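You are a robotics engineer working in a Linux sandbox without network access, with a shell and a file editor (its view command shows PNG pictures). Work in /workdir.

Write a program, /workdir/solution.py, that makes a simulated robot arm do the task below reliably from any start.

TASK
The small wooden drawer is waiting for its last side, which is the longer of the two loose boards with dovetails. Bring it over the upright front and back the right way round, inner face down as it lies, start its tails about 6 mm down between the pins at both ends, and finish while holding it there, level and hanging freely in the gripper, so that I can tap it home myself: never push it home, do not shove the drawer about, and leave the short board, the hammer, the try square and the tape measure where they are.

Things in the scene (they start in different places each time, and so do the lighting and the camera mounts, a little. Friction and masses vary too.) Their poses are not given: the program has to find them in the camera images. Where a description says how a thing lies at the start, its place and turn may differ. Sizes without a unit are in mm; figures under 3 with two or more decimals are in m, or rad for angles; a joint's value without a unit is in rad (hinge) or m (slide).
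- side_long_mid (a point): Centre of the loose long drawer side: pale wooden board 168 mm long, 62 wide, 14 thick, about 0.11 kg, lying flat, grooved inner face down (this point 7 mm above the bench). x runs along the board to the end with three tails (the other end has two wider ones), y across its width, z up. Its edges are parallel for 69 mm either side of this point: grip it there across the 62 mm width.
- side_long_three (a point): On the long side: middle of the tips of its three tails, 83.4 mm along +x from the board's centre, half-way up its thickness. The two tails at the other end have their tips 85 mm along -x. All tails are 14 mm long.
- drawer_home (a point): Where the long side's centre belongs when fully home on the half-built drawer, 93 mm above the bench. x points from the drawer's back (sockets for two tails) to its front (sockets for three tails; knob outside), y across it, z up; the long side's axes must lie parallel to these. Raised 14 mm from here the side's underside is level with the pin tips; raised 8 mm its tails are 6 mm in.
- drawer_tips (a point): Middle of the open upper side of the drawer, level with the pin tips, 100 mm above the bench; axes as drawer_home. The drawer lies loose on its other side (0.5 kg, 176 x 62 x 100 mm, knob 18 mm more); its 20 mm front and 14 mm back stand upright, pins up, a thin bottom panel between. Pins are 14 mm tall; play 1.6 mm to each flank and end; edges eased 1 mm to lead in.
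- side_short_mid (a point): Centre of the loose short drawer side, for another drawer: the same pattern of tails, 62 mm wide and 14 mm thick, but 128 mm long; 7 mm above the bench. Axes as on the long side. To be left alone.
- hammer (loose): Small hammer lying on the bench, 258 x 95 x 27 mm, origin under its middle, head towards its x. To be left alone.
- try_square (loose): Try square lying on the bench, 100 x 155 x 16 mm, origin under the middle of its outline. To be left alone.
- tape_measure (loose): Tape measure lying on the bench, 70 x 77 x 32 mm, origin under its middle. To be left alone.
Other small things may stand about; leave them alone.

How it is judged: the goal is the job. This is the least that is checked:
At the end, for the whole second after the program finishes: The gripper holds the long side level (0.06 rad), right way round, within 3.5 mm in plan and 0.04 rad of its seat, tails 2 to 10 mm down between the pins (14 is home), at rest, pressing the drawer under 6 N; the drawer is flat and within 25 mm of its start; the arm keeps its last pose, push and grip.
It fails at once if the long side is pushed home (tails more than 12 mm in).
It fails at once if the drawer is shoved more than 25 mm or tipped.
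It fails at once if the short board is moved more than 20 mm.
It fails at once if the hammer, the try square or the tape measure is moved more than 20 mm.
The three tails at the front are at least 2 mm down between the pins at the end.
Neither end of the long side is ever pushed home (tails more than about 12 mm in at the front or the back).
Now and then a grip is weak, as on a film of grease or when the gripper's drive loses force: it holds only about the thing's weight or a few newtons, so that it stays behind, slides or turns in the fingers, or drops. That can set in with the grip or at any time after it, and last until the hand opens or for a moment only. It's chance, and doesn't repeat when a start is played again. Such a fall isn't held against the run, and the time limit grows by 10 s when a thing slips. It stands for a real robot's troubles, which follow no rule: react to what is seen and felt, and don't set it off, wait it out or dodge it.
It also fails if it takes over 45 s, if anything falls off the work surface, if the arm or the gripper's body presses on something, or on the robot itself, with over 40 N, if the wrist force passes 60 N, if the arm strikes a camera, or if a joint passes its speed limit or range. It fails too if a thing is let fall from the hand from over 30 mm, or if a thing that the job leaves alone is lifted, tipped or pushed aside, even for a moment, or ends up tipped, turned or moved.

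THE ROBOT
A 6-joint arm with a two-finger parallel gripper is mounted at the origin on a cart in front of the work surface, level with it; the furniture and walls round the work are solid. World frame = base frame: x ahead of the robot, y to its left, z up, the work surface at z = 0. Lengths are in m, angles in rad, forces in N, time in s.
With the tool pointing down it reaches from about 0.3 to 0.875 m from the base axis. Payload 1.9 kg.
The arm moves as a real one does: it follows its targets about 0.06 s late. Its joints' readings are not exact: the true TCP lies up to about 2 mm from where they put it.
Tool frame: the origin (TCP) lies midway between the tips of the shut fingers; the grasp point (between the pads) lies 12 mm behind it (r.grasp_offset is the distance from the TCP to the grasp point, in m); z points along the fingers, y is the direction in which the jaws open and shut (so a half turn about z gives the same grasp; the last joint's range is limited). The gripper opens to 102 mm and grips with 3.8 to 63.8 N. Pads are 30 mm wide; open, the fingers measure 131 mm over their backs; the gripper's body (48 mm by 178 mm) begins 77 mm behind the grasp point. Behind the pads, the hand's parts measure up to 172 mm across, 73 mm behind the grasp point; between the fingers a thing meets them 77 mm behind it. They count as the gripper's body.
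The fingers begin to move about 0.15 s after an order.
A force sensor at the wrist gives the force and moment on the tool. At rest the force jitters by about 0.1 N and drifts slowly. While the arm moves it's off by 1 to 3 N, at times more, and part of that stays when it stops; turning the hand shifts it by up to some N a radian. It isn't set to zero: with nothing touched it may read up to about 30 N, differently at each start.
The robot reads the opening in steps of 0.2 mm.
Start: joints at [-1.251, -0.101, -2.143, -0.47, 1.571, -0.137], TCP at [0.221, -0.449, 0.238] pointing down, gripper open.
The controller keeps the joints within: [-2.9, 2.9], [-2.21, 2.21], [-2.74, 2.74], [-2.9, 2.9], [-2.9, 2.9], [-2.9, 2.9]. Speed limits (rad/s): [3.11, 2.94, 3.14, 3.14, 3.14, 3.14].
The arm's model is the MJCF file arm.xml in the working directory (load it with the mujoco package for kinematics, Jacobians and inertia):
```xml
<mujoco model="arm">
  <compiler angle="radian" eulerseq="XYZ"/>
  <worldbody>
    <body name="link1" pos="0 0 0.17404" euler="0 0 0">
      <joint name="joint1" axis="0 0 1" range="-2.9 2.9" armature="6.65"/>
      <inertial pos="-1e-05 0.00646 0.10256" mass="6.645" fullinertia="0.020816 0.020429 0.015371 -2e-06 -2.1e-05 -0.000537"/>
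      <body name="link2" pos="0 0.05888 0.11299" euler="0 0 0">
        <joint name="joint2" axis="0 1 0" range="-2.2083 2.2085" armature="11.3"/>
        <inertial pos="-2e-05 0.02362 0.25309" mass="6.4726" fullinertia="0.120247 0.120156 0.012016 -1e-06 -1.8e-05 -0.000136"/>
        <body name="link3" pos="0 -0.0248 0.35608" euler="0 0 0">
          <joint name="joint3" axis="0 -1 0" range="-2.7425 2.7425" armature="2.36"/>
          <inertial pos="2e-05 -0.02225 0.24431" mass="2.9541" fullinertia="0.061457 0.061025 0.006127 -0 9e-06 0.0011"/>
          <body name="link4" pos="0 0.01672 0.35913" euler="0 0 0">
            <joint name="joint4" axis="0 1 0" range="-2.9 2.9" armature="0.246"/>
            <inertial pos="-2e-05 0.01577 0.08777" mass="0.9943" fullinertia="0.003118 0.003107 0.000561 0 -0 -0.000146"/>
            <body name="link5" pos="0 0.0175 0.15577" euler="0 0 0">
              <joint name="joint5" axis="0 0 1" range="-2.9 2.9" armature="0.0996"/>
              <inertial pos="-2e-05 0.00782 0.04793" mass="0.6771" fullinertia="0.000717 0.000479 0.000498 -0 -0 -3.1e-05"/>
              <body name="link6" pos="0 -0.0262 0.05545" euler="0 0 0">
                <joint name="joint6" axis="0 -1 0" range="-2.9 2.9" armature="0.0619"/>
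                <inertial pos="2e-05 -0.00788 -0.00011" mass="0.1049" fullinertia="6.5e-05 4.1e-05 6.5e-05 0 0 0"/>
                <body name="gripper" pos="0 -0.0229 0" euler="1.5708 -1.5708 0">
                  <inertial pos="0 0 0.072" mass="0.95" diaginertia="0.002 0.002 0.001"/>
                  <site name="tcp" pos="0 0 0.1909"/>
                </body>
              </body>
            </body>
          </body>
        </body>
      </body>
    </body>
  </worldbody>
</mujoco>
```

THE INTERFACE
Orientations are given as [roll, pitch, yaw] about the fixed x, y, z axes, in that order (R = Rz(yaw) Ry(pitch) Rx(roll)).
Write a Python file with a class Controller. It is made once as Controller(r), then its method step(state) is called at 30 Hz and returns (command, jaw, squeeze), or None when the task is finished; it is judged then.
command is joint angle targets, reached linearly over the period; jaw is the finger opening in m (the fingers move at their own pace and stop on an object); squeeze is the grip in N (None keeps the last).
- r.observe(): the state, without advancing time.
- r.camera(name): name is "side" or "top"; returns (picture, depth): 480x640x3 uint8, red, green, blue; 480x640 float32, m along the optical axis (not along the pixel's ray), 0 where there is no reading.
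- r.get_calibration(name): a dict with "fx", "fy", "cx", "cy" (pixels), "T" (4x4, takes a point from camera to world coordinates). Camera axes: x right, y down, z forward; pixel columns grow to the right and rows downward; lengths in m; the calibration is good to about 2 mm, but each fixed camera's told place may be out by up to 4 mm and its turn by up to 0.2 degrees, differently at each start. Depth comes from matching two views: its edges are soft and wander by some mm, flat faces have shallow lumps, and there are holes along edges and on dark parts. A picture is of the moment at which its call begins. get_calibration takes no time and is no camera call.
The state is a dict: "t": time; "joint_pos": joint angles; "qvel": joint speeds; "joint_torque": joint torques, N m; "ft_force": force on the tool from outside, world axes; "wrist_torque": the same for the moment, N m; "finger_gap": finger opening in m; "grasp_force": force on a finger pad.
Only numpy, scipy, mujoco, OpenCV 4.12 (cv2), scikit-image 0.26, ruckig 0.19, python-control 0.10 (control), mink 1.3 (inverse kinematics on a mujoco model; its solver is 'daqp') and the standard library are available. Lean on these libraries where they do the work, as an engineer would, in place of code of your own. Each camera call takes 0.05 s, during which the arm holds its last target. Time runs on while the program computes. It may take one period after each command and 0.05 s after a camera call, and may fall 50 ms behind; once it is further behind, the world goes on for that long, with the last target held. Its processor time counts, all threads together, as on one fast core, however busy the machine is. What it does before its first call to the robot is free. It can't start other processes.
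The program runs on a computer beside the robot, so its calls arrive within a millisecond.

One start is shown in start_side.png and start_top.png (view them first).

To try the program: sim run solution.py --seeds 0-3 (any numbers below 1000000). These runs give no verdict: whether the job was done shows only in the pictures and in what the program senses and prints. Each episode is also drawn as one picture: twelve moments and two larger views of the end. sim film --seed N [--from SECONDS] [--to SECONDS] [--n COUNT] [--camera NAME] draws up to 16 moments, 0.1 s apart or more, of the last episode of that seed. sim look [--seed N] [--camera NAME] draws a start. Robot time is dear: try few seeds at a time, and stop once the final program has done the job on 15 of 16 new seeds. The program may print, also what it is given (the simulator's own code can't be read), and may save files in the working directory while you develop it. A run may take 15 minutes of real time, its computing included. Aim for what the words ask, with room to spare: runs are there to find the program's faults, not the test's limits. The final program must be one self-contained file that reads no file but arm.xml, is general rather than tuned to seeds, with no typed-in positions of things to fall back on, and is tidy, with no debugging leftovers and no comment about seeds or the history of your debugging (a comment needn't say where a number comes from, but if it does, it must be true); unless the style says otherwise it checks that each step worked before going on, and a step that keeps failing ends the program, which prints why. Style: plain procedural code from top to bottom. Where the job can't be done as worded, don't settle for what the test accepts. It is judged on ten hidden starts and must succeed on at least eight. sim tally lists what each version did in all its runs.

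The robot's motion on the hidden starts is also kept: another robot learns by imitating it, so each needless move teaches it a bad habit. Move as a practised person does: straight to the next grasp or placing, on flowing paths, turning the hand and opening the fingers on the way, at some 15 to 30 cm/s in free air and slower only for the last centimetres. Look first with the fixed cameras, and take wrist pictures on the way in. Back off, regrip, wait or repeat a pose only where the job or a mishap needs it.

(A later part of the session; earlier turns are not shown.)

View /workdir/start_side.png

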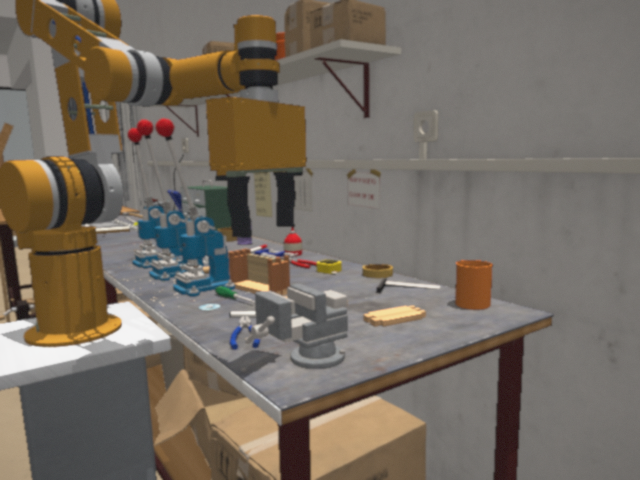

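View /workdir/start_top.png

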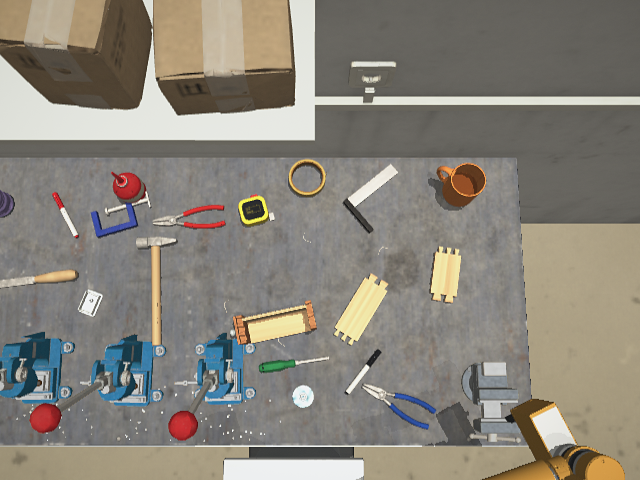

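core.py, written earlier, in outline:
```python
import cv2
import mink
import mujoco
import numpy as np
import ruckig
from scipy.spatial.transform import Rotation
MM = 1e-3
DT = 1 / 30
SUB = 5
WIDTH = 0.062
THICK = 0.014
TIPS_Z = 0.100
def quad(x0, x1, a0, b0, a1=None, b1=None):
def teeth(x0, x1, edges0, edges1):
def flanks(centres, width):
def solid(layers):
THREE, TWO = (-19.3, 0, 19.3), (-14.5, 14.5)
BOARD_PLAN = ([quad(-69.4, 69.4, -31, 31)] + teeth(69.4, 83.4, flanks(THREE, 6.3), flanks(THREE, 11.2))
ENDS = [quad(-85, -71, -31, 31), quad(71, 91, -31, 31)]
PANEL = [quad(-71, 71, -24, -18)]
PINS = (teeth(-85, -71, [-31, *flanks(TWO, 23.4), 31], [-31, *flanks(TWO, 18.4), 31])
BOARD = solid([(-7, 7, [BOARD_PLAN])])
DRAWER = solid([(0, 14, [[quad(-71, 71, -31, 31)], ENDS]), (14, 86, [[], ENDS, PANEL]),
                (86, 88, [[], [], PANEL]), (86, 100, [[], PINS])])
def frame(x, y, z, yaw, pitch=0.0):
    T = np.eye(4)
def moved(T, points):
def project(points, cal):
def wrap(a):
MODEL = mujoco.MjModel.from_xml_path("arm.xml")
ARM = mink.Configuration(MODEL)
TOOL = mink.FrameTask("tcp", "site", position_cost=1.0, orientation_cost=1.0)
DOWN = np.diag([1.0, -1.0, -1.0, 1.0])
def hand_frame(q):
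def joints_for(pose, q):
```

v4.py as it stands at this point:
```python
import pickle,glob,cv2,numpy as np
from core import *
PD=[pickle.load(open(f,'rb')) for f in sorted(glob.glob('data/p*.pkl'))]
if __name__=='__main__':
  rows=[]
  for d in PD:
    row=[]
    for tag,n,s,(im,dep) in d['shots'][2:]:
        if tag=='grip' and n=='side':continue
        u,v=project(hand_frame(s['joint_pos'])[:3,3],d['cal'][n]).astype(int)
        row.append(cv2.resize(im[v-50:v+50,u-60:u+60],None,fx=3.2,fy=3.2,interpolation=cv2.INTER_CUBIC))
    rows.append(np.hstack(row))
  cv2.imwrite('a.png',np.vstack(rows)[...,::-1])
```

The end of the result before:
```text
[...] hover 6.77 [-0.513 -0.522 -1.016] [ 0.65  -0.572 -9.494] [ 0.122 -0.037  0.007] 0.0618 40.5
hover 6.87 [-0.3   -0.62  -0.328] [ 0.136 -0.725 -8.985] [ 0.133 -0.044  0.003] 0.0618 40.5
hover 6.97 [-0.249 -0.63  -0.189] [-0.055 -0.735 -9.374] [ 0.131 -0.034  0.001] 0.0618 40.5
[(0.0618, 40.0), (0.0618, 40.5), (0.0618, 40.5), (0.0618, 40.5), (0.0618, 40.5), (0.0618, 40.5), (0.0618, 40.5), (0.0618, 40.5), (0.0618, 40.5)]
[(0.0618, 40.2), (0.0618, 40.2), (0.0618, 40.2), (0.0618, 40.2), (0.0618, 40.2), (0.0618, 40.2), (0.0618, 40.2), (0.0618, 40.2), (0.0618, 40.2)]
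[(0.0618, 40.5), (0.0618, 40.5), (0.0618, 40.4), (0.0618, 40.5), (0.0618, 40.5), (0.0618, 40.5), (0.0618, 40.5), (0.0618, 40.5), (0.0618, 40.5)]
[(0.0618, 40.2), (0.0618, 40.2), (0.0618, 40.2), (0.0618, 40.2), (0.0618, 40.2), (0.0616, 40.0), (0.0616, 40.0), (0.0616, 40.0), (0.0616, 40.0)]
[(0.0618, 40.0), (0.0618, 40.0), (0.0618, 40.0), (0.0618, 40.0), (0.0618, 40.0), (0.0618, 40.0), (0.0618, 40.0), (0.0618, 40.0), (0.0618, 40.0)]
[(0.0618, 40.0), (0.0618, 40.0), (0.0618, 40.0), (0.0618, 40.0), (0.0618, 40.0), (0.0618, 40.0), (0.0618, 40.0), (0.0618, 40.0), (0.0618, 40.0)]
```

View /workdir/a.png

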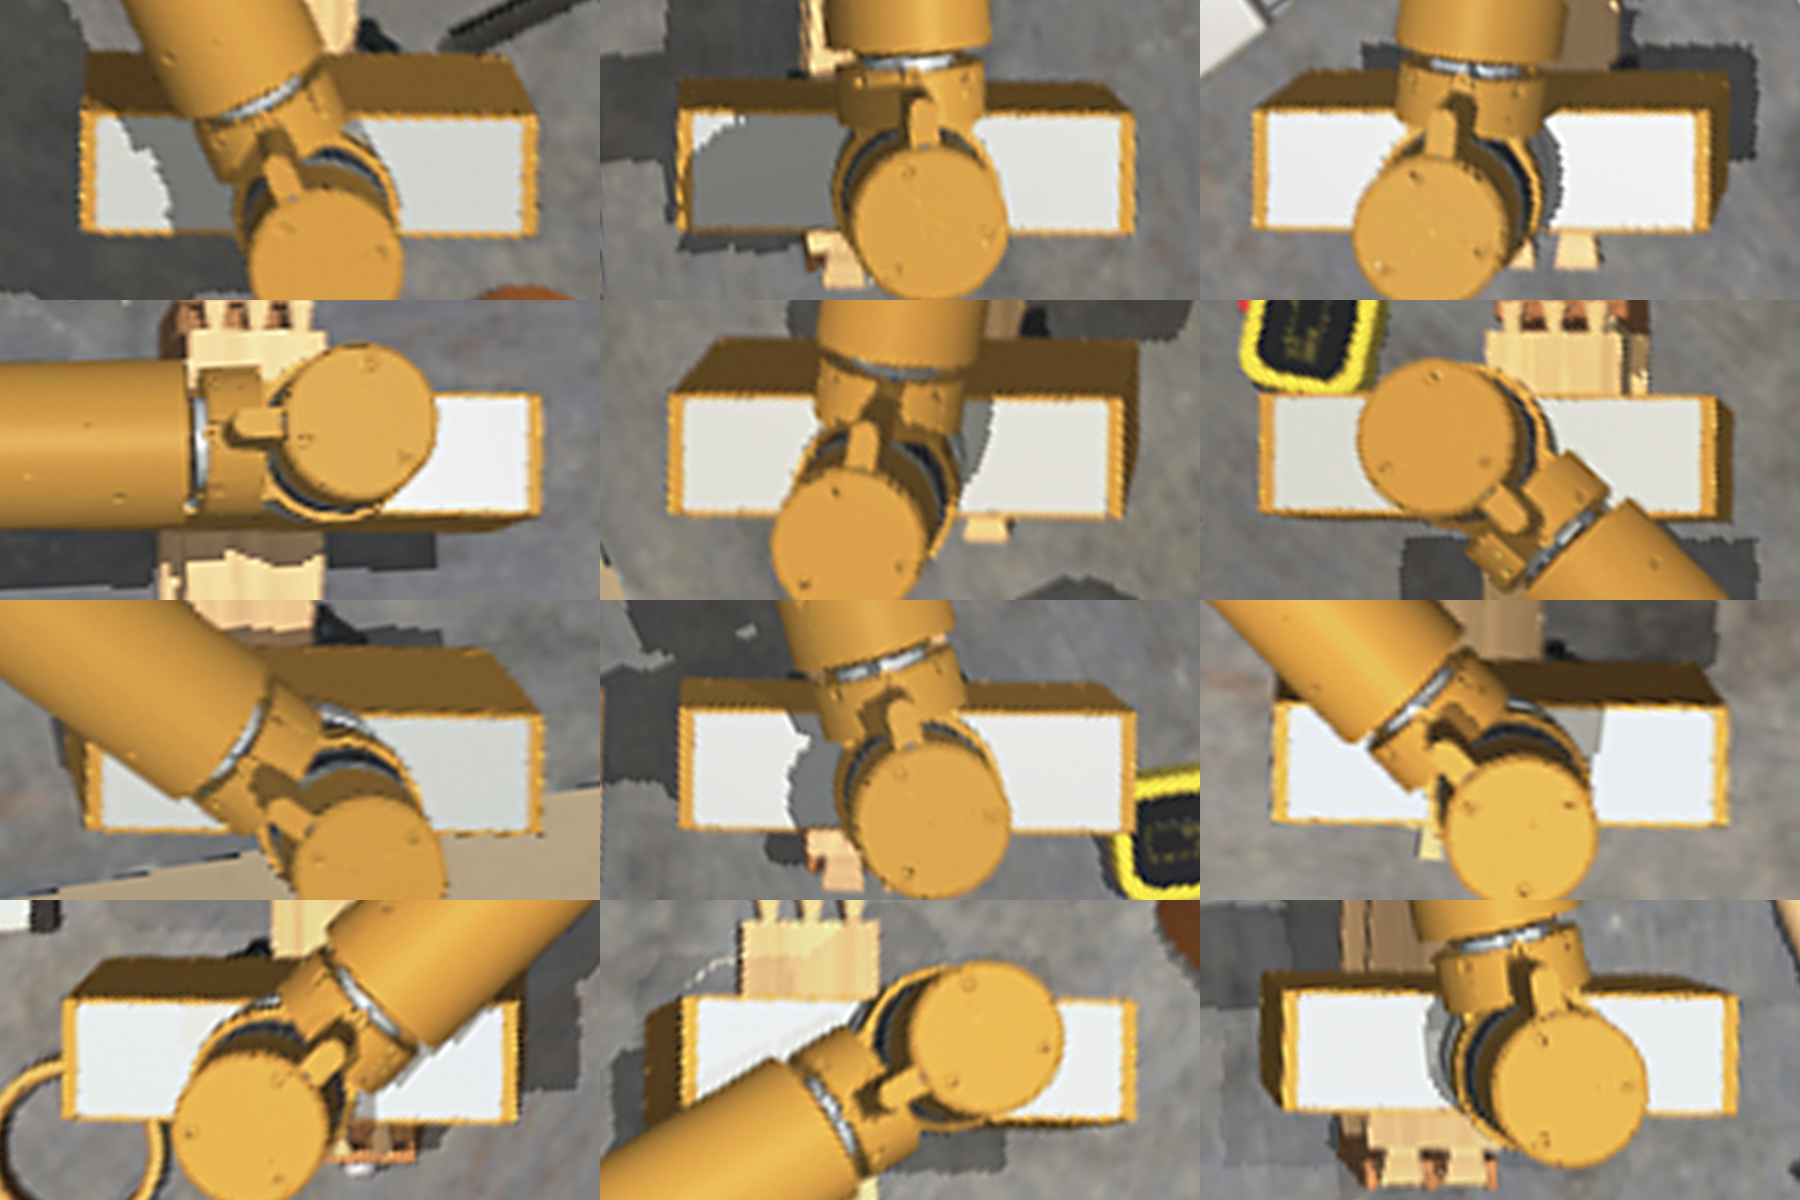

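```bash
cd /workdir; cat > vis.py <<'E'
from core import *
def make_hand(top=190,bot=89,a=24,b=89,wa=22.3,wb=84):
    return solid([(bot,top,[[quad(-a,a,-b,b)]]),(top,top,[[],[quad(-wa,wa,-wb,wb)]])])
HAND=make_hand()
def cloud(depth, cal):
    v, u = np.indices(depth.shape, np.float32)
    rays = np.dstack([(u - cal["cx"]) / cal["fx"], (v - cal["cy"]) / cal["fy"], np.ones_like(u)])
    return moved(cal["T"], rays * depth[..., None])

def window(shape, T, cal, margin):
    uv = project(moved(T, shape[0].reshape(-1, 3)), cal)
    u0, v0 = np.clip(uv.min(0).astype(int) - margin, 0, [630, 470])
    u1, v1 = np.clip(uv.max(0).astype(int) + margin, [u0 + 10, v0 + 10], [640, 480])
    return np.s_[v0:v1, u0:u1]

def coverage(shape, T, cal, win):
    corners, normals, kinds, levels = shape
    rows, cols = win[0].stop - win[0].start, win[1].stop - win[1].start
    world = moved(T, corners)
    to_camera = cal["T"][:3, 3] - world.mean(1)
    uv = (project(world, cal) - [win[1].start, win[0].start] + 0.5) * SUB - 0.5
    uv = np.round(16 * uv).astype(np.int32)
    seen = np.sum(to_camera * (normals @ T[:3, :3].T), 1) > 0
    canvas = np.zeros((rows * SUB, cols * SUB), np.uint8)
    for i in np.lexsort((-np.linalg.norm(to_camera, axis=1), levels)):
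        if seen[i]:
            cv2.fillConvexPoly(canvas, uv[i], int(kinds[i]), cv2.LINE_8, 4)
    count = kinds.max() + 1
    cell = np.arange(rows * SUB)[:, None] // SUB * cols + np.arange(cols * SUB) // SUB
    tally = np.bincount((cell * count + canvas).ravel(), minlength=rows * cols * count)
    return tally.reshape(rows, cols, count).astype(np.float32) / SUB ** 2

def fit(shape, place, steps, picture, cal, hidden=None, blurs=(2, 2, 1.2, .7, .7, .7, .7), prior=0.0, dbg=None):
    steps = np.array(steps)
    p = np.zeros(len(steps))
    win = window(shape, place(p), cal, 9)
    clear = np.ones(picture[win].shape[:2]) if hidden is None else ~hidden[win]
    trust = 1.0
    for sigma in blurs:
        def soft(a):
            a = cv2.GaussianBlur(np.float32(a * clear[..., None]), (0, 0), sigma)
            return a.reshape(clear.size, -1)
        shares = coverage(shape, place(p), cal, win)
        near = (cv2.dilate(np.uint8(shares[..., 0] < 0.5), np.ones((9, 9))) * clear).ravel()
        A, seen = soft(shares), soft(picture[win])
        Aw = A * (trust * near)[:, None]
        colours = np.linalg.solve(Aw.T @ A + 0.01 * np.eye(A.shape[1]), Aw.T @ seen)
        error = seen - A @ colours
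        trust = 1 / (1 + np.sum(error ** 2, 1))
        J = np.stack([soft((coverage(shape, place(p + d), cal, win) - coverage(shape, place(p - d), cal, win)) @ colours).ravel() / 2 for d in np.diag(steps)], 1)
        Jw = J * np.repeat(trust * near, error.shape[1])[:, None]
        p += steps * np.linalg.solve(Jw.T @ J + (prior + 1e-3) * np.eye(len(p)), Jw.T @ error.ravel() - prior * p / steps)
    if dbg is not None: dbg.append((seen.reshape(*clear.shape,-1),(A@colours).reshape(*clear.shape,-1)))
    return p, -np.sum(np.log(trust) * near) / max(near.sum(), 1)

def chroma(rgb):
    return np.float32(rgb) @ np.float32([[1, 0, -1], [0.5, -1, 0.5]]).T / 20
def shift(x,y,z=0): return frame(x,y,z,0)
def hand_fit(im,dep,c,H,shape=HAND,feat=chroma,dbg=None,**k):
    L=moved(np.linalg.inv(H),cloud(dep,c))
    hid=(dep>0)&((L[...,2]>.22)|((np.hypot(L[...,0],L[...,1])<.038)&(L[...,2]>.15)))
    hid=cv2.dilate(np.uint8(hid),np.ones((7,7)))>0
    return fit(shape,lambda p:shift(p[0],p[1])@H@frame(0,0,0,p[2]),[.0007,.0007,.008],feat(im),c,hid,dbg=dbg,**k)
E
cat > t4.py <<'E'
from v4 import *
from vis import *
import time
np.set_printoptions(precision=2,suppress=True,linewidth=200)
def norm(rgb):
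    f=np.float32(rgb);return chroma(rgb)/(f.sum(2,keepdims=True)+30)*400
rows=[]
for d in PD:
    c=d['cal']['top'];row=[]
    for tag,n,s,(im,dep) in d['shots']:
        if n!='top':continue
        H=hand_frame(s['joint_pos']);g=[];t=time.time()
        p,cost=hand_fit(im,dep,c,H,dbg=g);t=time.time()-t;p2,c2=hand_fit(im,dep,c,H,feat=norm)
        print(tag,p*1000,round(cost,2),p2*1000,round(c2,2),round(t,2))
        for a in g[0]:
            T=np.zeros((120,120),np.uint8);a=np.clip(a[:120,:120,0]*28+30,0,255);T[:a.shape[0],:a.shape[1]]=a;row.append(T)
    rows.append(np.hstack(row));print()
cv2.imwrite('a.png',cv2.resize(np.vstack(rows),None,fx=2,fy=2))
E
export OMP_NUM_THREADS=1 OPENBLAS_NUM_THREADS=1; python t4.py
```

View /workdir/a.png

```text
start [ 1.59 -1.99 -9.56] 0.27 [  1.39  -2.6  -11.01] 0.25 0.35
grip [  3.51  -1.26 -12.31] 0.16 [  3.61  -1.57 -10.53] 0.11 0.22
near [ 4.24 -1.24 -7.71] 0.17 [ 4.5  -1.22 -8.09] 0.16 0.18
hover [ 4.75 -0.65 -8.42] 0.14 [ 4.99 -0.65 -7.91] 0.11 0.17

start [-0.1  -6.03 -5.48] 0.28 [ 0.14 -7.42 10.36] 0.28 0.25
grip [ 0.96 -5.36 -4.7 ] 0.13 [ 1.09 -5.55 -3.95] 0.14 0.2
near [ 1.63 -3.95 -8.47] 0.17 [ 1.82 -4.01 -8.24] 0.12 0.12
hover [ 1.65 -3.27 -8.13] 0.19 [ 1.8  -3.3  -5.76] 0.21 0.24

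start [-2.77  2.34 -4.37] 0.27 [-2.82  1.25 -0.18] 0.26 0.41
grip [-2.49  3.4  -6.62] 0.15 [-2.22  3.05 -6.03] 0.15 0.34
near [-1.5   2.07 -5.4 ] 0.44 [-1.45  2.06 -7.31] 0.31 0.37
hover [-0.98  2.73 -9.17] 0.4 [-0.82  2.72 -7.49] 0.33 0.33

start [ 1.05 -2.41 -0.4 ] 0.27 [ 1.25 -3.56 10.47] 0.25 0.34
grip [  1.63  -2.02 -20.08] 0.29 [  1.73  -2.27 -22.91] 0.26 0.25
near [ 3.82 -1.68 -9.77] 0.16 [  3.96  -1.75 -10.52] 0.15 0.25
hover [ 4.54 -1.3  -8.35] 0.18 [ 4.62 -1.41 -9.61] 0.18 0.24

start [-1.55 -0.49 -5.93] 0.18 [-1.33 -2.29  8.97] 0.22 0.32
grip [ -0.87  -0.62 -13.38] 0.16 [ -0.89  -0.94 -17.14] 0.14 0.17
near [  0.28  -0.61 -18.67] 0.39 [  1.2    0.1  -30.02] 0.49 0.26
hover [ 0.25 -1.61 -6.2 ] 0.28 [ 0.63 -1.44 -4.29] 0.27 0.38

start [-4.81  0.31  2.27] 0.22 [-4.95 -1.22  7.33] 0.24 0.43
grip [-5.14  0.04 -7.08] 0.33 [-4.84 -0.23 -6.28] 0.27 0.32
near [ -2.56  -0.64 -10.18] 0.46 [ -2.36  -0.58 -10.1 ] 0.35 0.28
hover [ -1.62  -0.75 -11.52] 0.29 [ -1.39  -0.65 -12.88] 0.27 0.27
```

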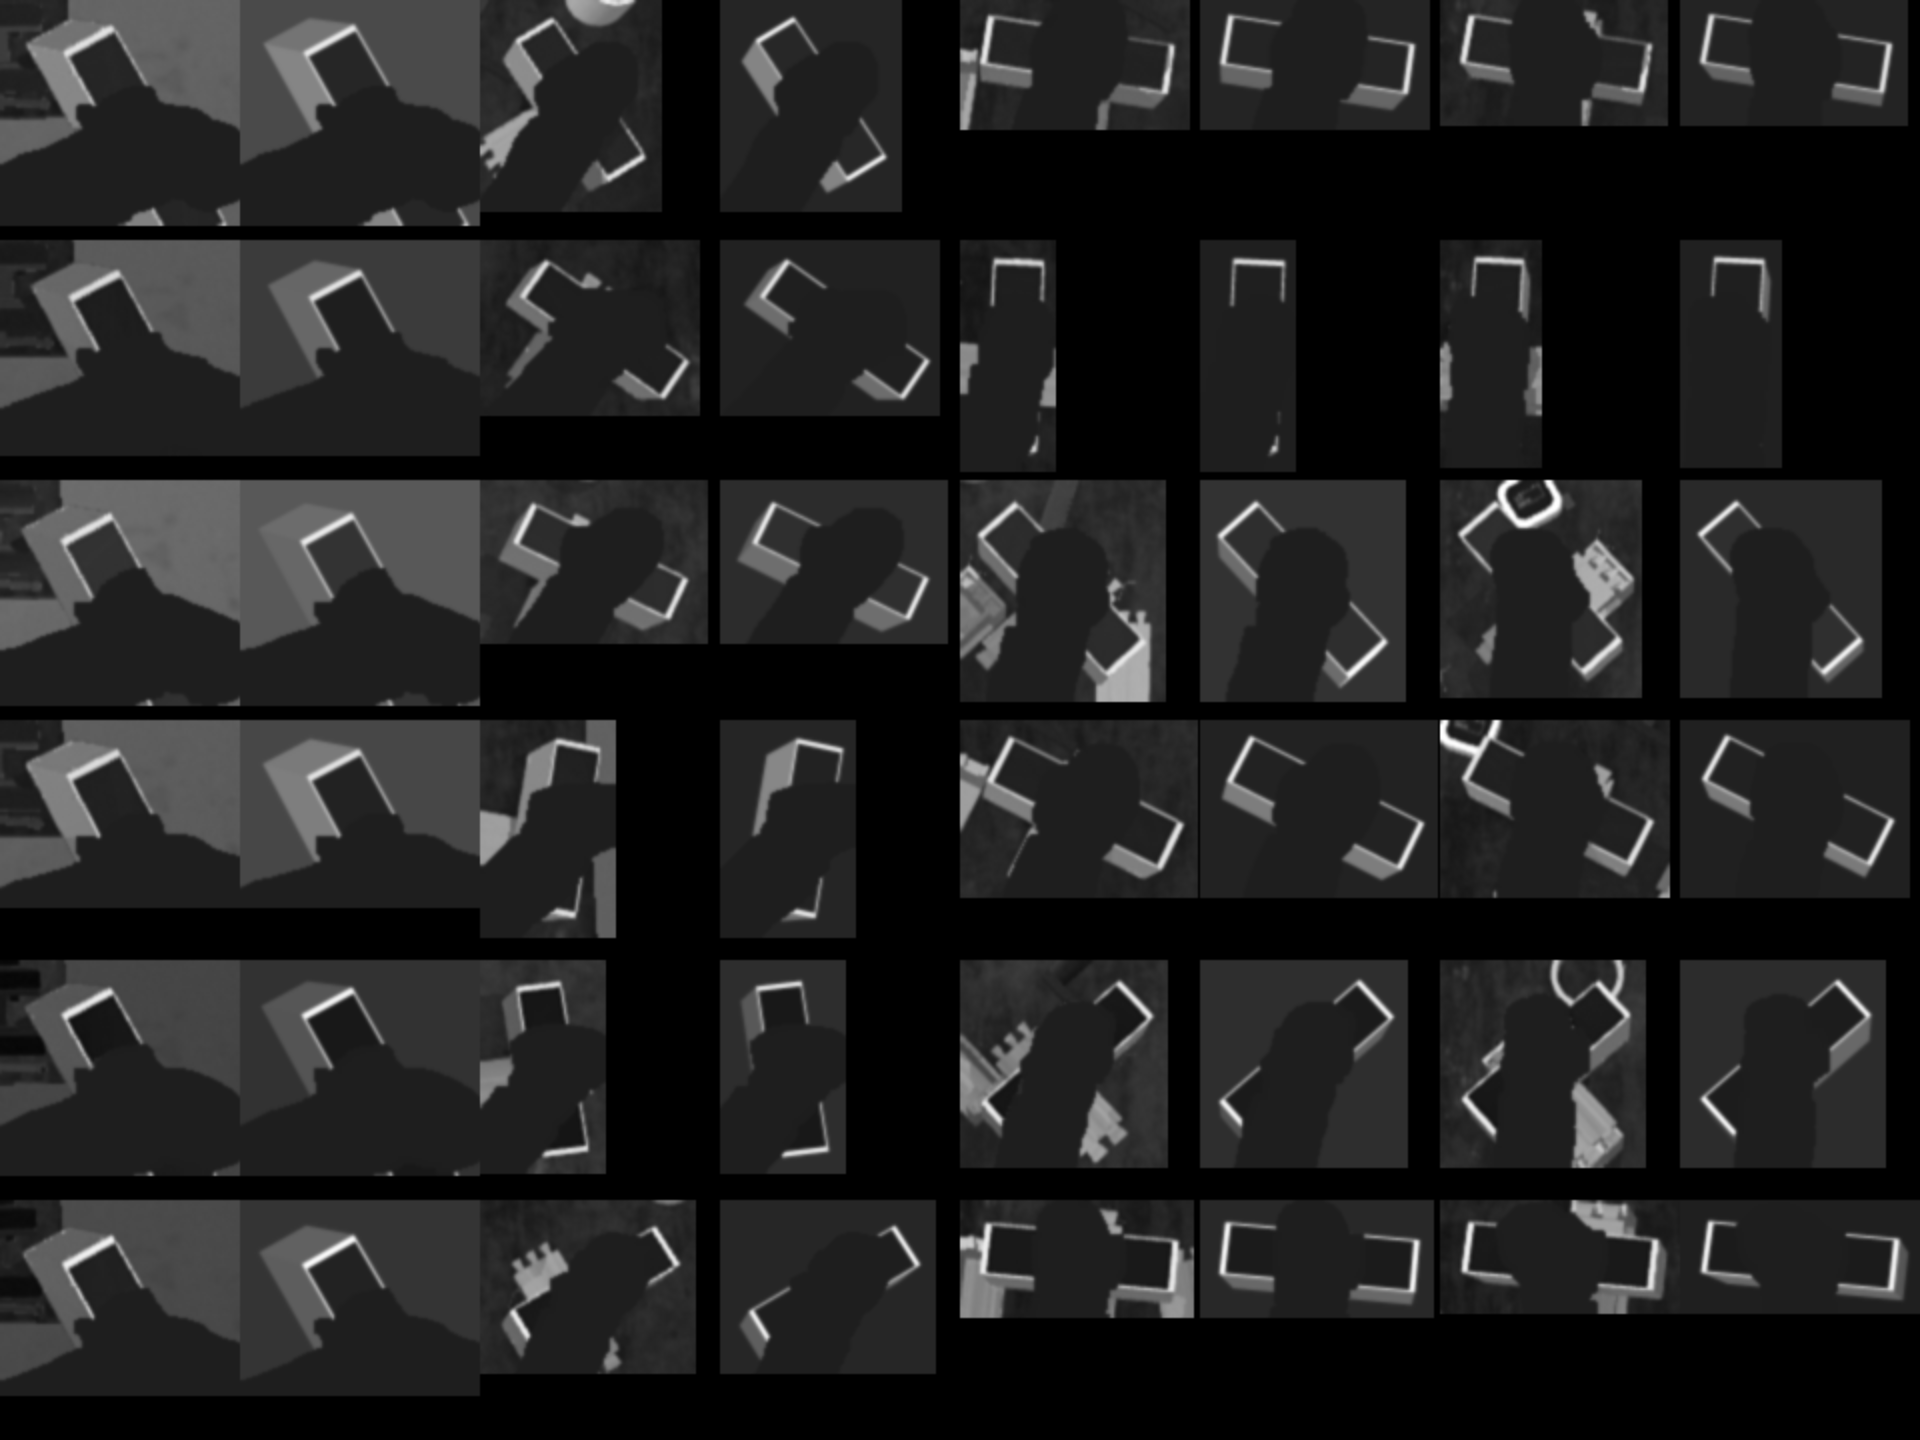

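```bash
cd /workdir; export OMP_NUM_THREADS=1 OPENBLAS_NUM_THREADS=1; cat >> vis.py <<'E'
def grow(m,n): return cv2.dilate(np.uint8(m),np.ones((2*n+1,2*n+1),np.uint8))>0
def hand_mask(im,dep,c,H):
    L=moved(np.linalg.inv(H),cloud(dep,c))
    arm=(dep>0)&((L[...,2]>.22)|((np.hypot(L[...,0],L[...,1])<.038)&(L[...,2]>.15)))
    back=~grow(L[...,2]>.06,2)&(chroma(im)[...,0]>3)
    return grow(arm,3)|grow(back,3)
def woodness(rgb):
    r,g,b=np.float32(rgb).transpose(2,0,1)
    s=r+g+b+20
    w=np.clip(np.minimum(g-b,r-b)/s,0,.13)
    return np.dstack([w/.03,w/.13*np.clip((r-g)/s,0,.25)/.04])
E
cat > t5.py <<'E'
from v4 import *
from vis import *
import inspect
np.set_printoptions(precision=2,suppress=True,linewidth=200)
S=[]
for d in PD:
    c=d['cal']['top']
    for tag,n,s,(im,dep) in d['shots'][2:]:
        if n!='top':continue
        H=hand_frame(s['joint_pos']);m=hand_mask(im,dep,c,H);f=chroma(im)
        p,cost=fit(HAND,lambda p:shift(p[0],p[1])@H@frame(0,0,0,p[2]),[.0007,.0007,.008],f,c,m);print(tag,p*1000,cost)
        S.append((shift(p[0],p[1])@H@frame(0,0,0,p[2]),f,c,m))
prm={k:v.default for k,v in inspect.signature(make_hand).parameters.items()}
def cost(prm):
    sh=make_hand(**prm);return np.mean([fit(sh,lambda p:shift(p[0],p[1])@H,[.0007,.0007],f,c,m,blurs=(.7,.7,.7))[1] for H,f,c,m in S])
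for rep in range(2):
  for k in prm:
    h=3 if k in('top','bot') else .5
    cs=[cost({**prm,k:prm[k]+s}) for s in(-h,0,h)];den=cs[0]+cs[2]-2*cs[1]
    prm[k]+=h*float(np.clip(.5*(cs[0]-cs[2])/den if den>0 else np.sign(cs[0]-cs[2]),-1.5,1.5))
  print(cs[1],prm)
E
cat > t6.py <<'E'
from v4 import *
from vis import *
np.set_printoptions(precision=2,suppress=True,linewidth=200)
rows=[]
FING=solid([(-2,80,[[quad(-16,16,-48,-31),quad(-16,16,31,48)]])])
def sil(shape,T,c):
    m=np.zeros((480,640),bool);w=window(shape,T,c,3);m[w]=coverage(shape,T,c,w)[...,0]<.7;return m
for d in PD:
    ct=d['cal']['top'];c=d['cal']['side'];sh={(t,n):(s,x) for t,n,s,x in d['shots']}
    def reg(tag):
        s,(im,dep)=sh[tag,'top'];H=hand_frame(s['joint_pos'])
        p,_=fit(HAND,lambda p:shift(p[0],p[1])@H@frame(0,0,0,p[2]),[.0007,.0007,.008],chroma(im),ct,hand_mask(im,dep,ct,H));return H,shift(p[0],p[1])@H@frame(0,0,0,p[2])
    H,Hc=reg('grip');b=d['b'];rel=np.linalg.inv(Hc)@frame(b[0],b[1],.007,b[2]);G=frame(rel[0,3],0,rel[2,3],0 if rel[0,0]>0 else np.pi)
    H,Hc=reg('hover');B=Hc@G;dr=d['dr'];Dr=frame(dr[0],dr[1],0,dr[2])
    s,(im,dep)=sh['hover','side'];f=woodness(im)
    ax=c['T'][:3,0];g=[]
    P=cloud(dep,c);front=(dep>0)&(dep<(Dr[:3,3]-c['T'][:3,3])@c['T'][:3,2]-.14)
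    p,cost=fit(DRAWER,lambda p:shift(*(ax[:2]*p[0]),p[1])@Dr,[.001,.001],f,c,grow(front,2)|grow(sil(BOARD,B,c),3)|grow(sil(FING,Hc,c),2),dbg=g)
    E=shift(*(ax[:2]*p[0]),p[1])
    hid=grow(sil(DRAWER,E@Dr,c),1)|grow(sil(FING,E@Hc,c),1)
    out=[]
    for dz,pt in((0,0),(.006,0),(0,.1),(.005,-.15)):
        q,c2=fit(BOARD,lambda q:E@shift(*(ax[:2]*q[0]),q[1]+dz)@B@frame(0,0,0,0,q[2]+pt),[.001,.001,.015],f[...,:1],c,hid,dbg=g);out.append(((q+[0,dz,pt])*1000,round(c2,2)))
    print(G[:3,3]*1000,p*1000,round(cost,2),*out)
    row=[]
    for a in (*g[0],*g[1]):
        T=np.zeros((80,100,3),np.uint8);a=np.clip(a[:80,:100]*45+20,0,255);T[:a.shape[0],:a.shape[1]]=a[...,[0,-1,0]];row.append(T)
    rows.append(np.hstack(row))
cv2.imwrite('a.png',cv2.resize(np.vstack(rows),None,fx=4,fy=4))
E
python t5.py & python t6.py > o6; wait; cat o6
```

View /workdir/a.png

```text
grip [  3.53  -1.31 -11.81] 0.1321130959465641
near [ 4.25 -1.24 -7.63] 0.10571655329803999
hover [ 4.73 -0.65 -8.66] 0.12122634962408085
grip [ 0.93 -5.33 -4.53] 0.08347716631430666
near [ 1.62 -3.96 -8.32] 0.07043614450357785
hover [ 1.67 -3.35 -7.01] 0.0983502109827287
grip [-2.51  3.4  -6.4 ] 0.09476311177613461
near [-1.48  2.24 -6.99] 0.1394719890950143
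hover [-1.04  2.79 -9.6 ] 0.1821955663503526
grip [  1.64  -2.07 -20.17] 0.21817758518983152
near [ 3.82 -1.73 -9.52] 0.09099382152473905
hover [ 4.49 -1.32 -8.27] 0.07511598359012614
grip [ -0.87  -0.63 -13.45] 0.10479383010815098
near [ -0.16  -0.97 -10.67] 0.17044878685400847
hover [ 0.27 -1.63 -5.53] 0.1319666692591217
grip [-5.15 -0.04 -7.13] 0.1304010811510376
near [ -2.47  -0.46 -10.35] 0.19539292628913124
hover [ -1.62  -0.69 -11.62] 0.123496448388117
0.09570830146872206 {'top': 185.5, 'bot': 92.18973424380695, 'a': 23.974629874610876, 'b': 89.14608328437443, 'wa': 22.137036403902933, 'wb': 83.46785542078348}
0.08470524731296279 {'top': 186.790032027113, 'bot': 93.43184938471644, 'a': 23.944026640002328, 'b': 89.19596789147434, 'wa': 22.00153468192969, 'wb': 83.46038057344452}
[-3.73  0.    1.33] [-2.12  3.77] 0.16 (array([ -2.79,   0.38, -10.53]), np.float64(0.07)) (array([-3.02,  0.61, -9.17]), np.float64(0.07)) (array([-3.11,  0.34, -9.65]), np.float64(0.07)) (array([-5.7 ,  1.32, -7.91]), np.float64(0.12))
[-5.1   0.    1.42] [-2.54 -0.04] 0.13 (array([ 1.21, -1.79, -4.84]), np.float64(0.05)) (array([ 0.87, -1.69, -3.24]), np.float64(0.05)) (array([ 0.16, -1.7 , -2.54]), np.float64(0.06)) (array([ 1.17, -1.72, -5.31]), np.float64(0.05))
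[2.78 0.   1.29] [ 7.15 -1.69] 0.16 (array([ 0.42,  0.25, -6.51]), np.float64(0.08)) (array([ 1.52,  0.78, -1.6 ]), np.float64(0.08)) (array([ 0.26,  0.22, -6.62]), np.float64(0.08)) (array([ 2.59,  0.84, -0.36]), np.float64(0.09))
[-2.18  0.    1.35] [-3.08 -2.31] 0.08 (array([-1.18, -2.57, -7.24]), np.float64(0.05)) (array([-1.52, -1.11, -5.46]), np.float64(0.11)) (array([-1.22, -2.57, -6.97]), np.float64(0.05)) (array([ -1.31,  -0.57, -10.26]), np.float64(0.14))
[-1.31  0.    1.29] [0.11 1.11] 0.23 (array([-2.74,  2.1 , 21.25]), np.float64(0.07)) (array([-2.36,  2.13, 21.62]), np.float64(0.08)) (array([-1.05,  2.05, 25.97]), np.float64(0.07)) (array([ -3.61,  -4.55, -70.49]), np.float64(0.08))
[-4.05  0.    1.17] [ 3.2  -0.22] 0.08 (array([-0.16,  0.15,  1.51]), np.float64(0.08)) (array([-1.03,  0.68,  1.71]), np.float64(0.11)) (array([0.02, 0.1 , 1.11]), np.float64(0.08)) (array([ -4.84,   4.65, -10.44]), np.float64(0.3))
```

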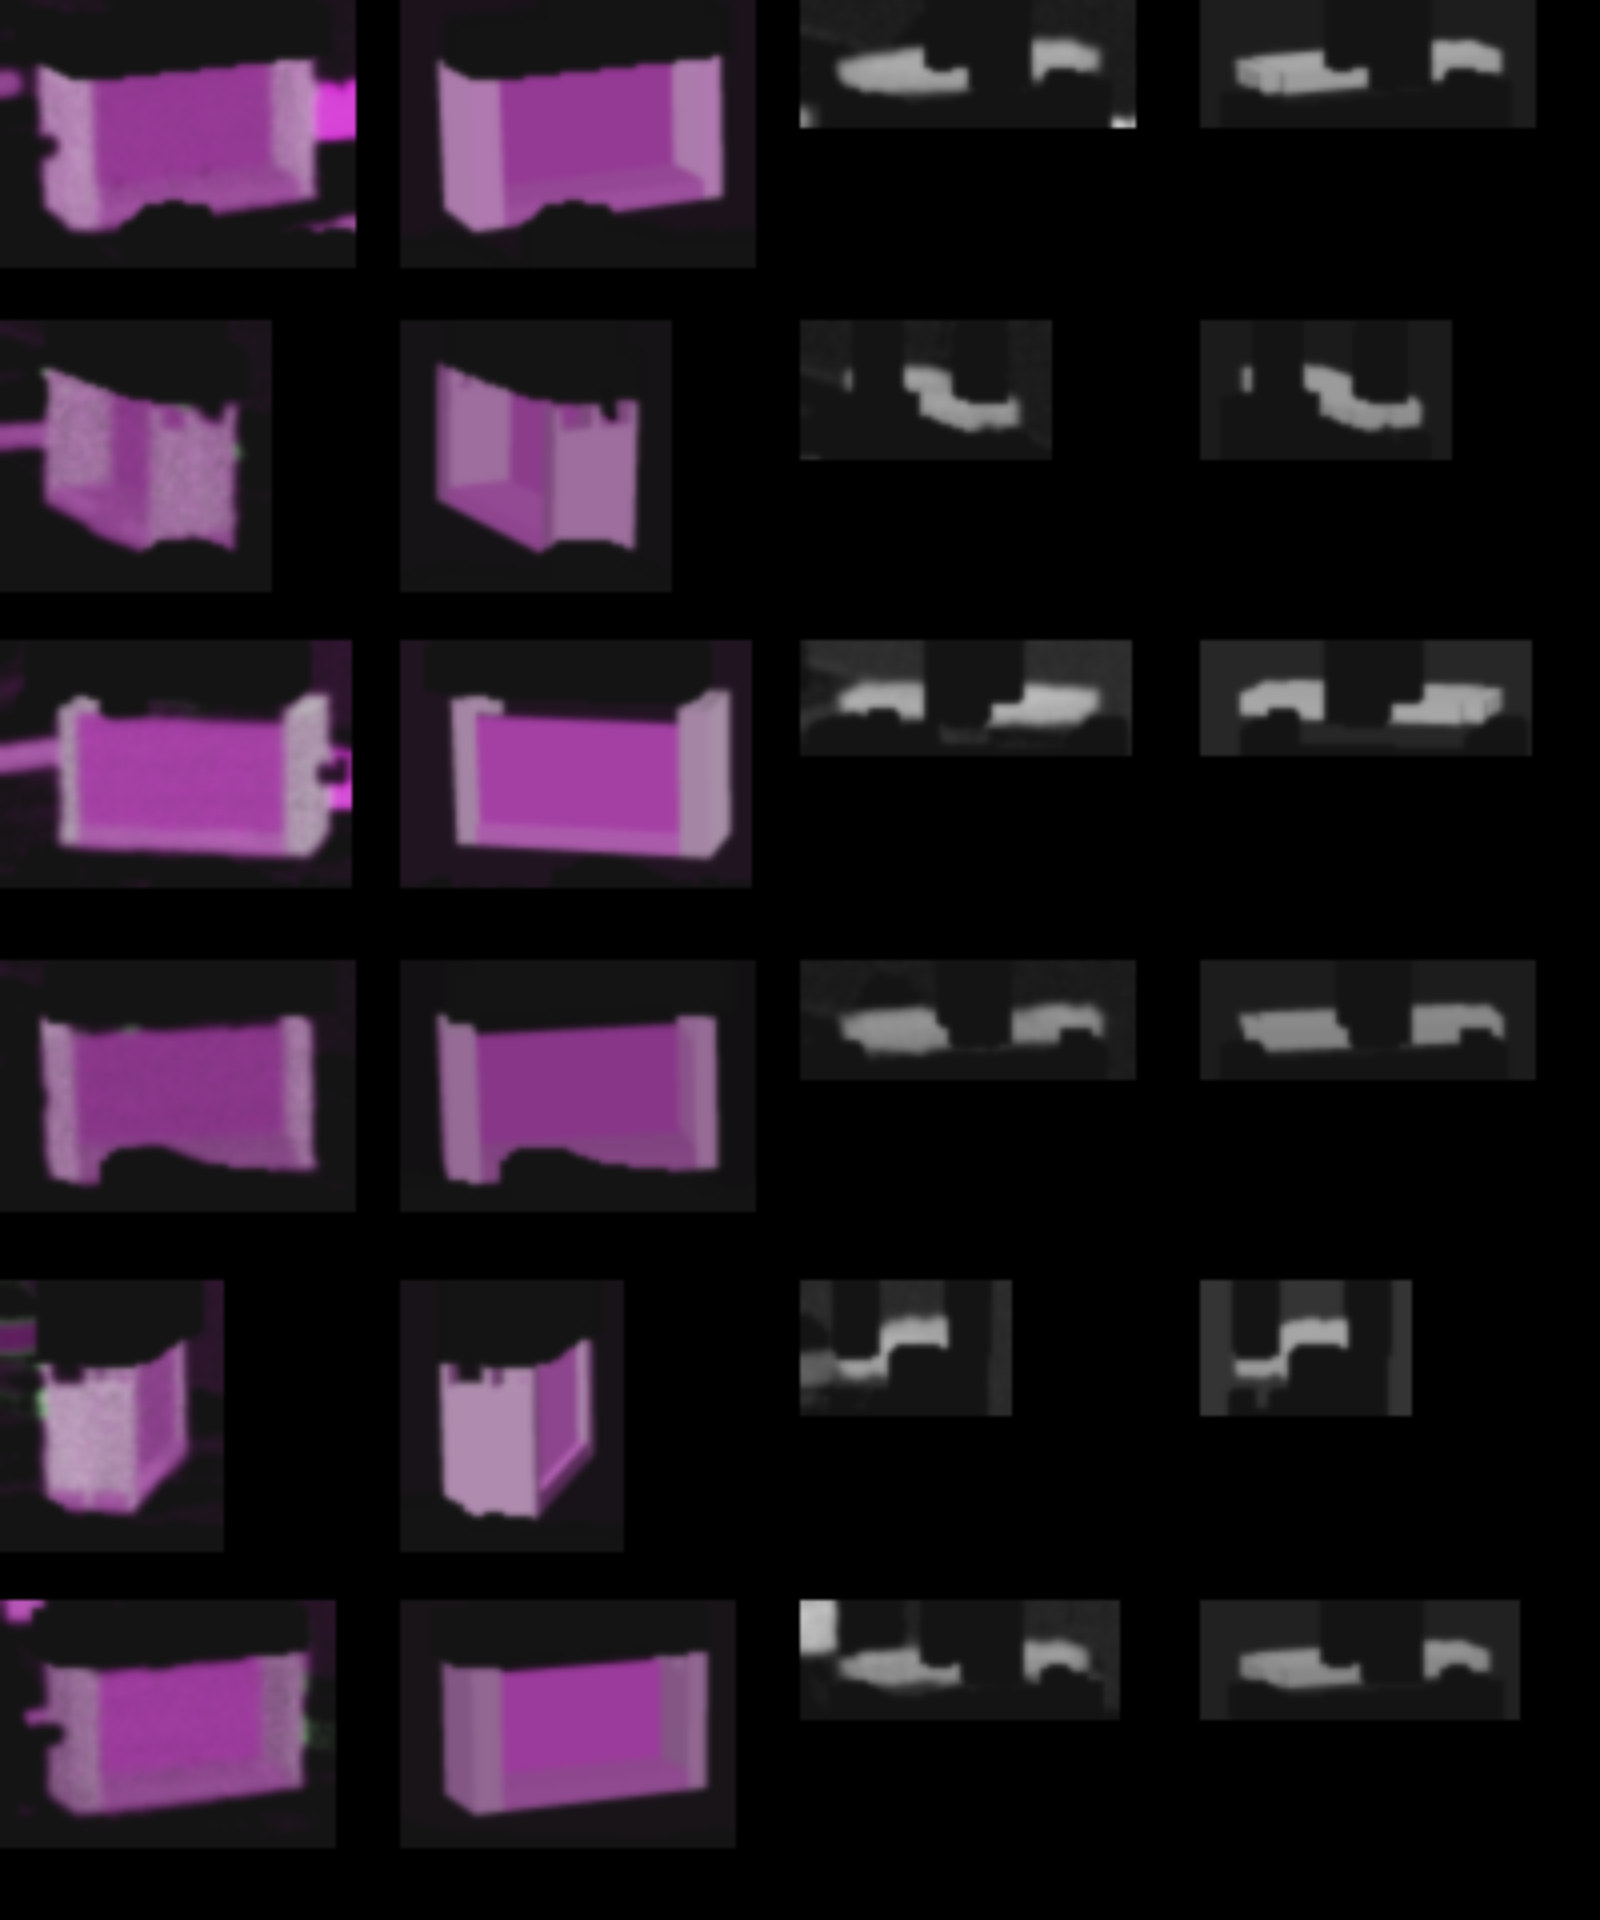

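```bash
cd /workdir; export OMP_NUM_THREADS=1 OPENBLAS_NUM_THREADS=1; python - <<'E'
s=open('vis.py').read()
s=s.replace("top=190,bot=89,a=24,b=89,wa=22.3,wb=84","top=187.5,bot=91,a=24,b=89,wa=22,wb=83.5")
s=s.replace("prior=0.0, dbg=None","prior=0.0, dbg=None, lens=0.0")
s=s.replace("""    for sigma in blurs:
""","""    def render(p):
        a = coverage(shape, place(p), cal, win)
        return cv2.GaussianBlur(a, (0, 0), lens) if lens else a
    for sigma in blurs:
""")
s=s.replace("shares = coverage(shape, place(p), cal, win)","shares = render(p)").replace("coverage(shape, place(p + d), cal, win) - coverage(shape, place(p - d), cal, win)","render(p + d) - render(p - d)")
s+='''
def yellowness(rgb):
    r,g,b=np.float32(rgb).transpose(2,0,1)
    return np.clip(np.minimum(g-b,r-b),0,None)[...,None]/12
def wood2(rgb):
    r,g,b=np.float32(rgb).transpose(2,0,1)
    return (np.clip(np.minimum(g-b,r-b),0,None)/(r+g+b+60))[...,None]/.03
'''
open('vis.py','w').write(s)
E
cat > t6.py <<'E'
from v4 import *
from vis import *
np.set_printoptions(precision=1,suppress=True,linewidth=200)
rows=[]
def sil(shape,T,c):
    m=np.zeros((480,640),bool);w=window(shape,T,c,3);m[w]=coverage(shape,T,c,w)[...,0]<.7;return m
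FING=solid([(-2,80,[[quad(-15,15,31,46)]])])
WR=solid([(190,300,[[quad(-36,36,-36,36)]])])
for d in PD:
  ct=d['cal']['top'];c=d['cal']['side'];sh={(t,n):(s,x) for t,n,s,x in d['shots']};row=[]
  def reg(tag):
        s,(im,dep)=sh[tag,'top'];H=hand_frame(s['joint_pos'])
        p,_=fit(HAND,lambda p:shift(p[0],p[1])@H@frame(0,0,0,p[2]),[.0007,.0007,.008],chroma(im),ct,hand_mask(im,dep,ct,H));return H,shift(p[0],p[1])@H@frame(0,0,0,p[2])
  H,Hc=reg('grip');b=d['b'];rel=np.linalg.inv(Hc)@frame(b[0],b[1],.007,b[2]);G=frame(rel[0,3],0,rel[2,3],0 if rel[0,0]>0 else np.pi)
  for tag in('near','hover'):
    dr=d['dr'];Dr=frame(dr[0],dr[1],0,dr[2])
    s,(im,dep)=sh[tag,'side'];H=hand_frame(s['joint_pos'])
    ax=c['T'][:3,0];g=[]
    hid=grow(sil(WR,H,c),2)
    p,cost=fit(HAND,lambda p:shift(*(ax[:2]*p[0]),p[1])@H,[.001,.001],yellowness(im),c,hid,dbg=g,lens=.9)
    cs=[]
    for top,bot in((187.5,88),(187.5,94),):cs.append(fit(make_hand(top,bot),lambda p:shift(*(ax[:2]*p[0]),p[1])@H,[.001,.001],yellowness(im),c,hid,lens=.9)[1])
    E=shift(*(ax[:2]*p[0]),p[1]);Hs=E@H
    near=frame(0,0,0,0 if (c['T'][:3,3]-H[:3,3])@H[:3,1]>0 else np.pi)
    hid=grow(sil(DRAWER,E@Dr,c),1)|grow(sil(FING,Hs@near,c),1)
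    out=[]
    for f in(wood2,yellowness):
      for dz,pt in((0,0),(.005,-.15)):
        q,c2=fit(BOARD,lambda q:Hs@G@frame(q[0],0,q[1]+dz,0,q[2]+pt),[.001,.001,.015],f(im),c,hid,dbg=g,lens=.9,prior=.1);out.append(f'{(q+[0,dz,pt])*1000} {c2:.2f}')
    print(p*1000,np.array([cs[0],cost,cs[1]])*100,*out)
    for a in (*g[0],*g[1]):
        T=np.zeros((80,100,3),np.uint8);a=np.clip(a[:80,:100]*45+20,0,255);T[:a.shape[0],:a.shape[1]]=a[...,[0,-1,0]];row.append(T)
  rows.append(np.hstack(row))
cv2.imwrite('a.png',cv2.resize(np.vstack(rows),None,fx=2.4,fy=2.4))
E
python t6.py
```

View /workdir/a.png

```text
[-1.9  6.8] [12.9 12.2 12. ] [-0.6 -2.9  1.7] 0.04 [  4.1   3.9 -47.2] 0.24 [-0.3 -3.5  2.7] 0.09 [  5.3   5.6 -48. ] 0.33
[-2.1  7.5] [11.4 11.1 11.1] [-1.5 -2.9 -7.6] 0.03 [  5.5   4.  -32.7] 0.30 [-1.2 -3.3 -6.4] 0.07 [  5.    5.3 -39.9] 0.37
[-1.   2.3] [8.9 7.4 7. ] [-2.2 -3.6  5.4] 0.03 [-2.4 -3.4  2.2] 0.03 [-1.7 -3.8  0.4] 0.17 [-2.6 -3.7 -4.9] 0.17
[1.4 1.1] [7.  5.2 4.3] [-0.6 -3.  -5.1] 0.03 [-0.5 -2.7 -9.5] 0.03 [ -0.5  -3.6 -11.5] 0.15 [  0.4  -3.3 -12.4] 0.16
[5.4 2.6] [5.9 5.5 5.4] [ -3.2  -3.9 -17.4] 0.07 [  1.2   1.4 -44.7] 0.26 [ -3.2  -3.8 -23.3] 0.19 [  1.7   2.3 -60.6] 0.34
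[6.2 2.8] [9.  9.  8.9] [-0.6 -3.8 -7.7] 0.06 [  4.5   2.1 -29.3] 0.23 [ -0.3  -3.8 -17. ] 0.19 [  4.8   2.3 -59.8] 0.30
[0.2 1.2] [10.3  9.6  9.6] [-1.  -3.4 -5.1] 0.03 [  0.4   1.  -27. ] 0.16 [-1.5 -3.7 -8.8] 0.07 [  1.9   4.4 -37.9] 0.24
[-0.5  2. ] [9.2 9.1 8.9] [-1.2 -6.3 -8.4] 0.04 [ -0.1   1.1 -32.4] 0.22 [-0.8 -4.7 -6. ] 0.19 [  0.    2.3 -20.6] 0.25
[2.8 4.9] [11.9 11.2 11.4] [-3.3  0.3 25.6] 0.03 [-3.4  0.7 19.5] 0.04 [-1.5  0.7 43.6] 0.10 [-1.9  1.1 34.1] 0.11
[2.7 5.1] [13.4 13.1 13.2] [-5.7 -0.6 24.3] 0.06 [-6.5 -0.3 20.6] 0.06 [-2.1 -1.1 43.4] 0.17 [-3.4 -0.5 34.8] 0.18
[1.  2.6] [5.8 5.4 5.3] [ 0.4 -2.9  5.1] 0.02 [  3.5   2.2 -29.6] 0.13 [ 0.2 -2.7  6.7] 0.06 [  3.    3.3 -31. ] 0.14
[0.5 3. ] [5.5 5.3 5.3] [-1.1 -2.9  3.1] 0.06 [  4.9   5.8 -22.8] 0.29 [-1.4 -3.1  1.6] 0.09 [  4.4   6.8 -20.1] 0.24
```

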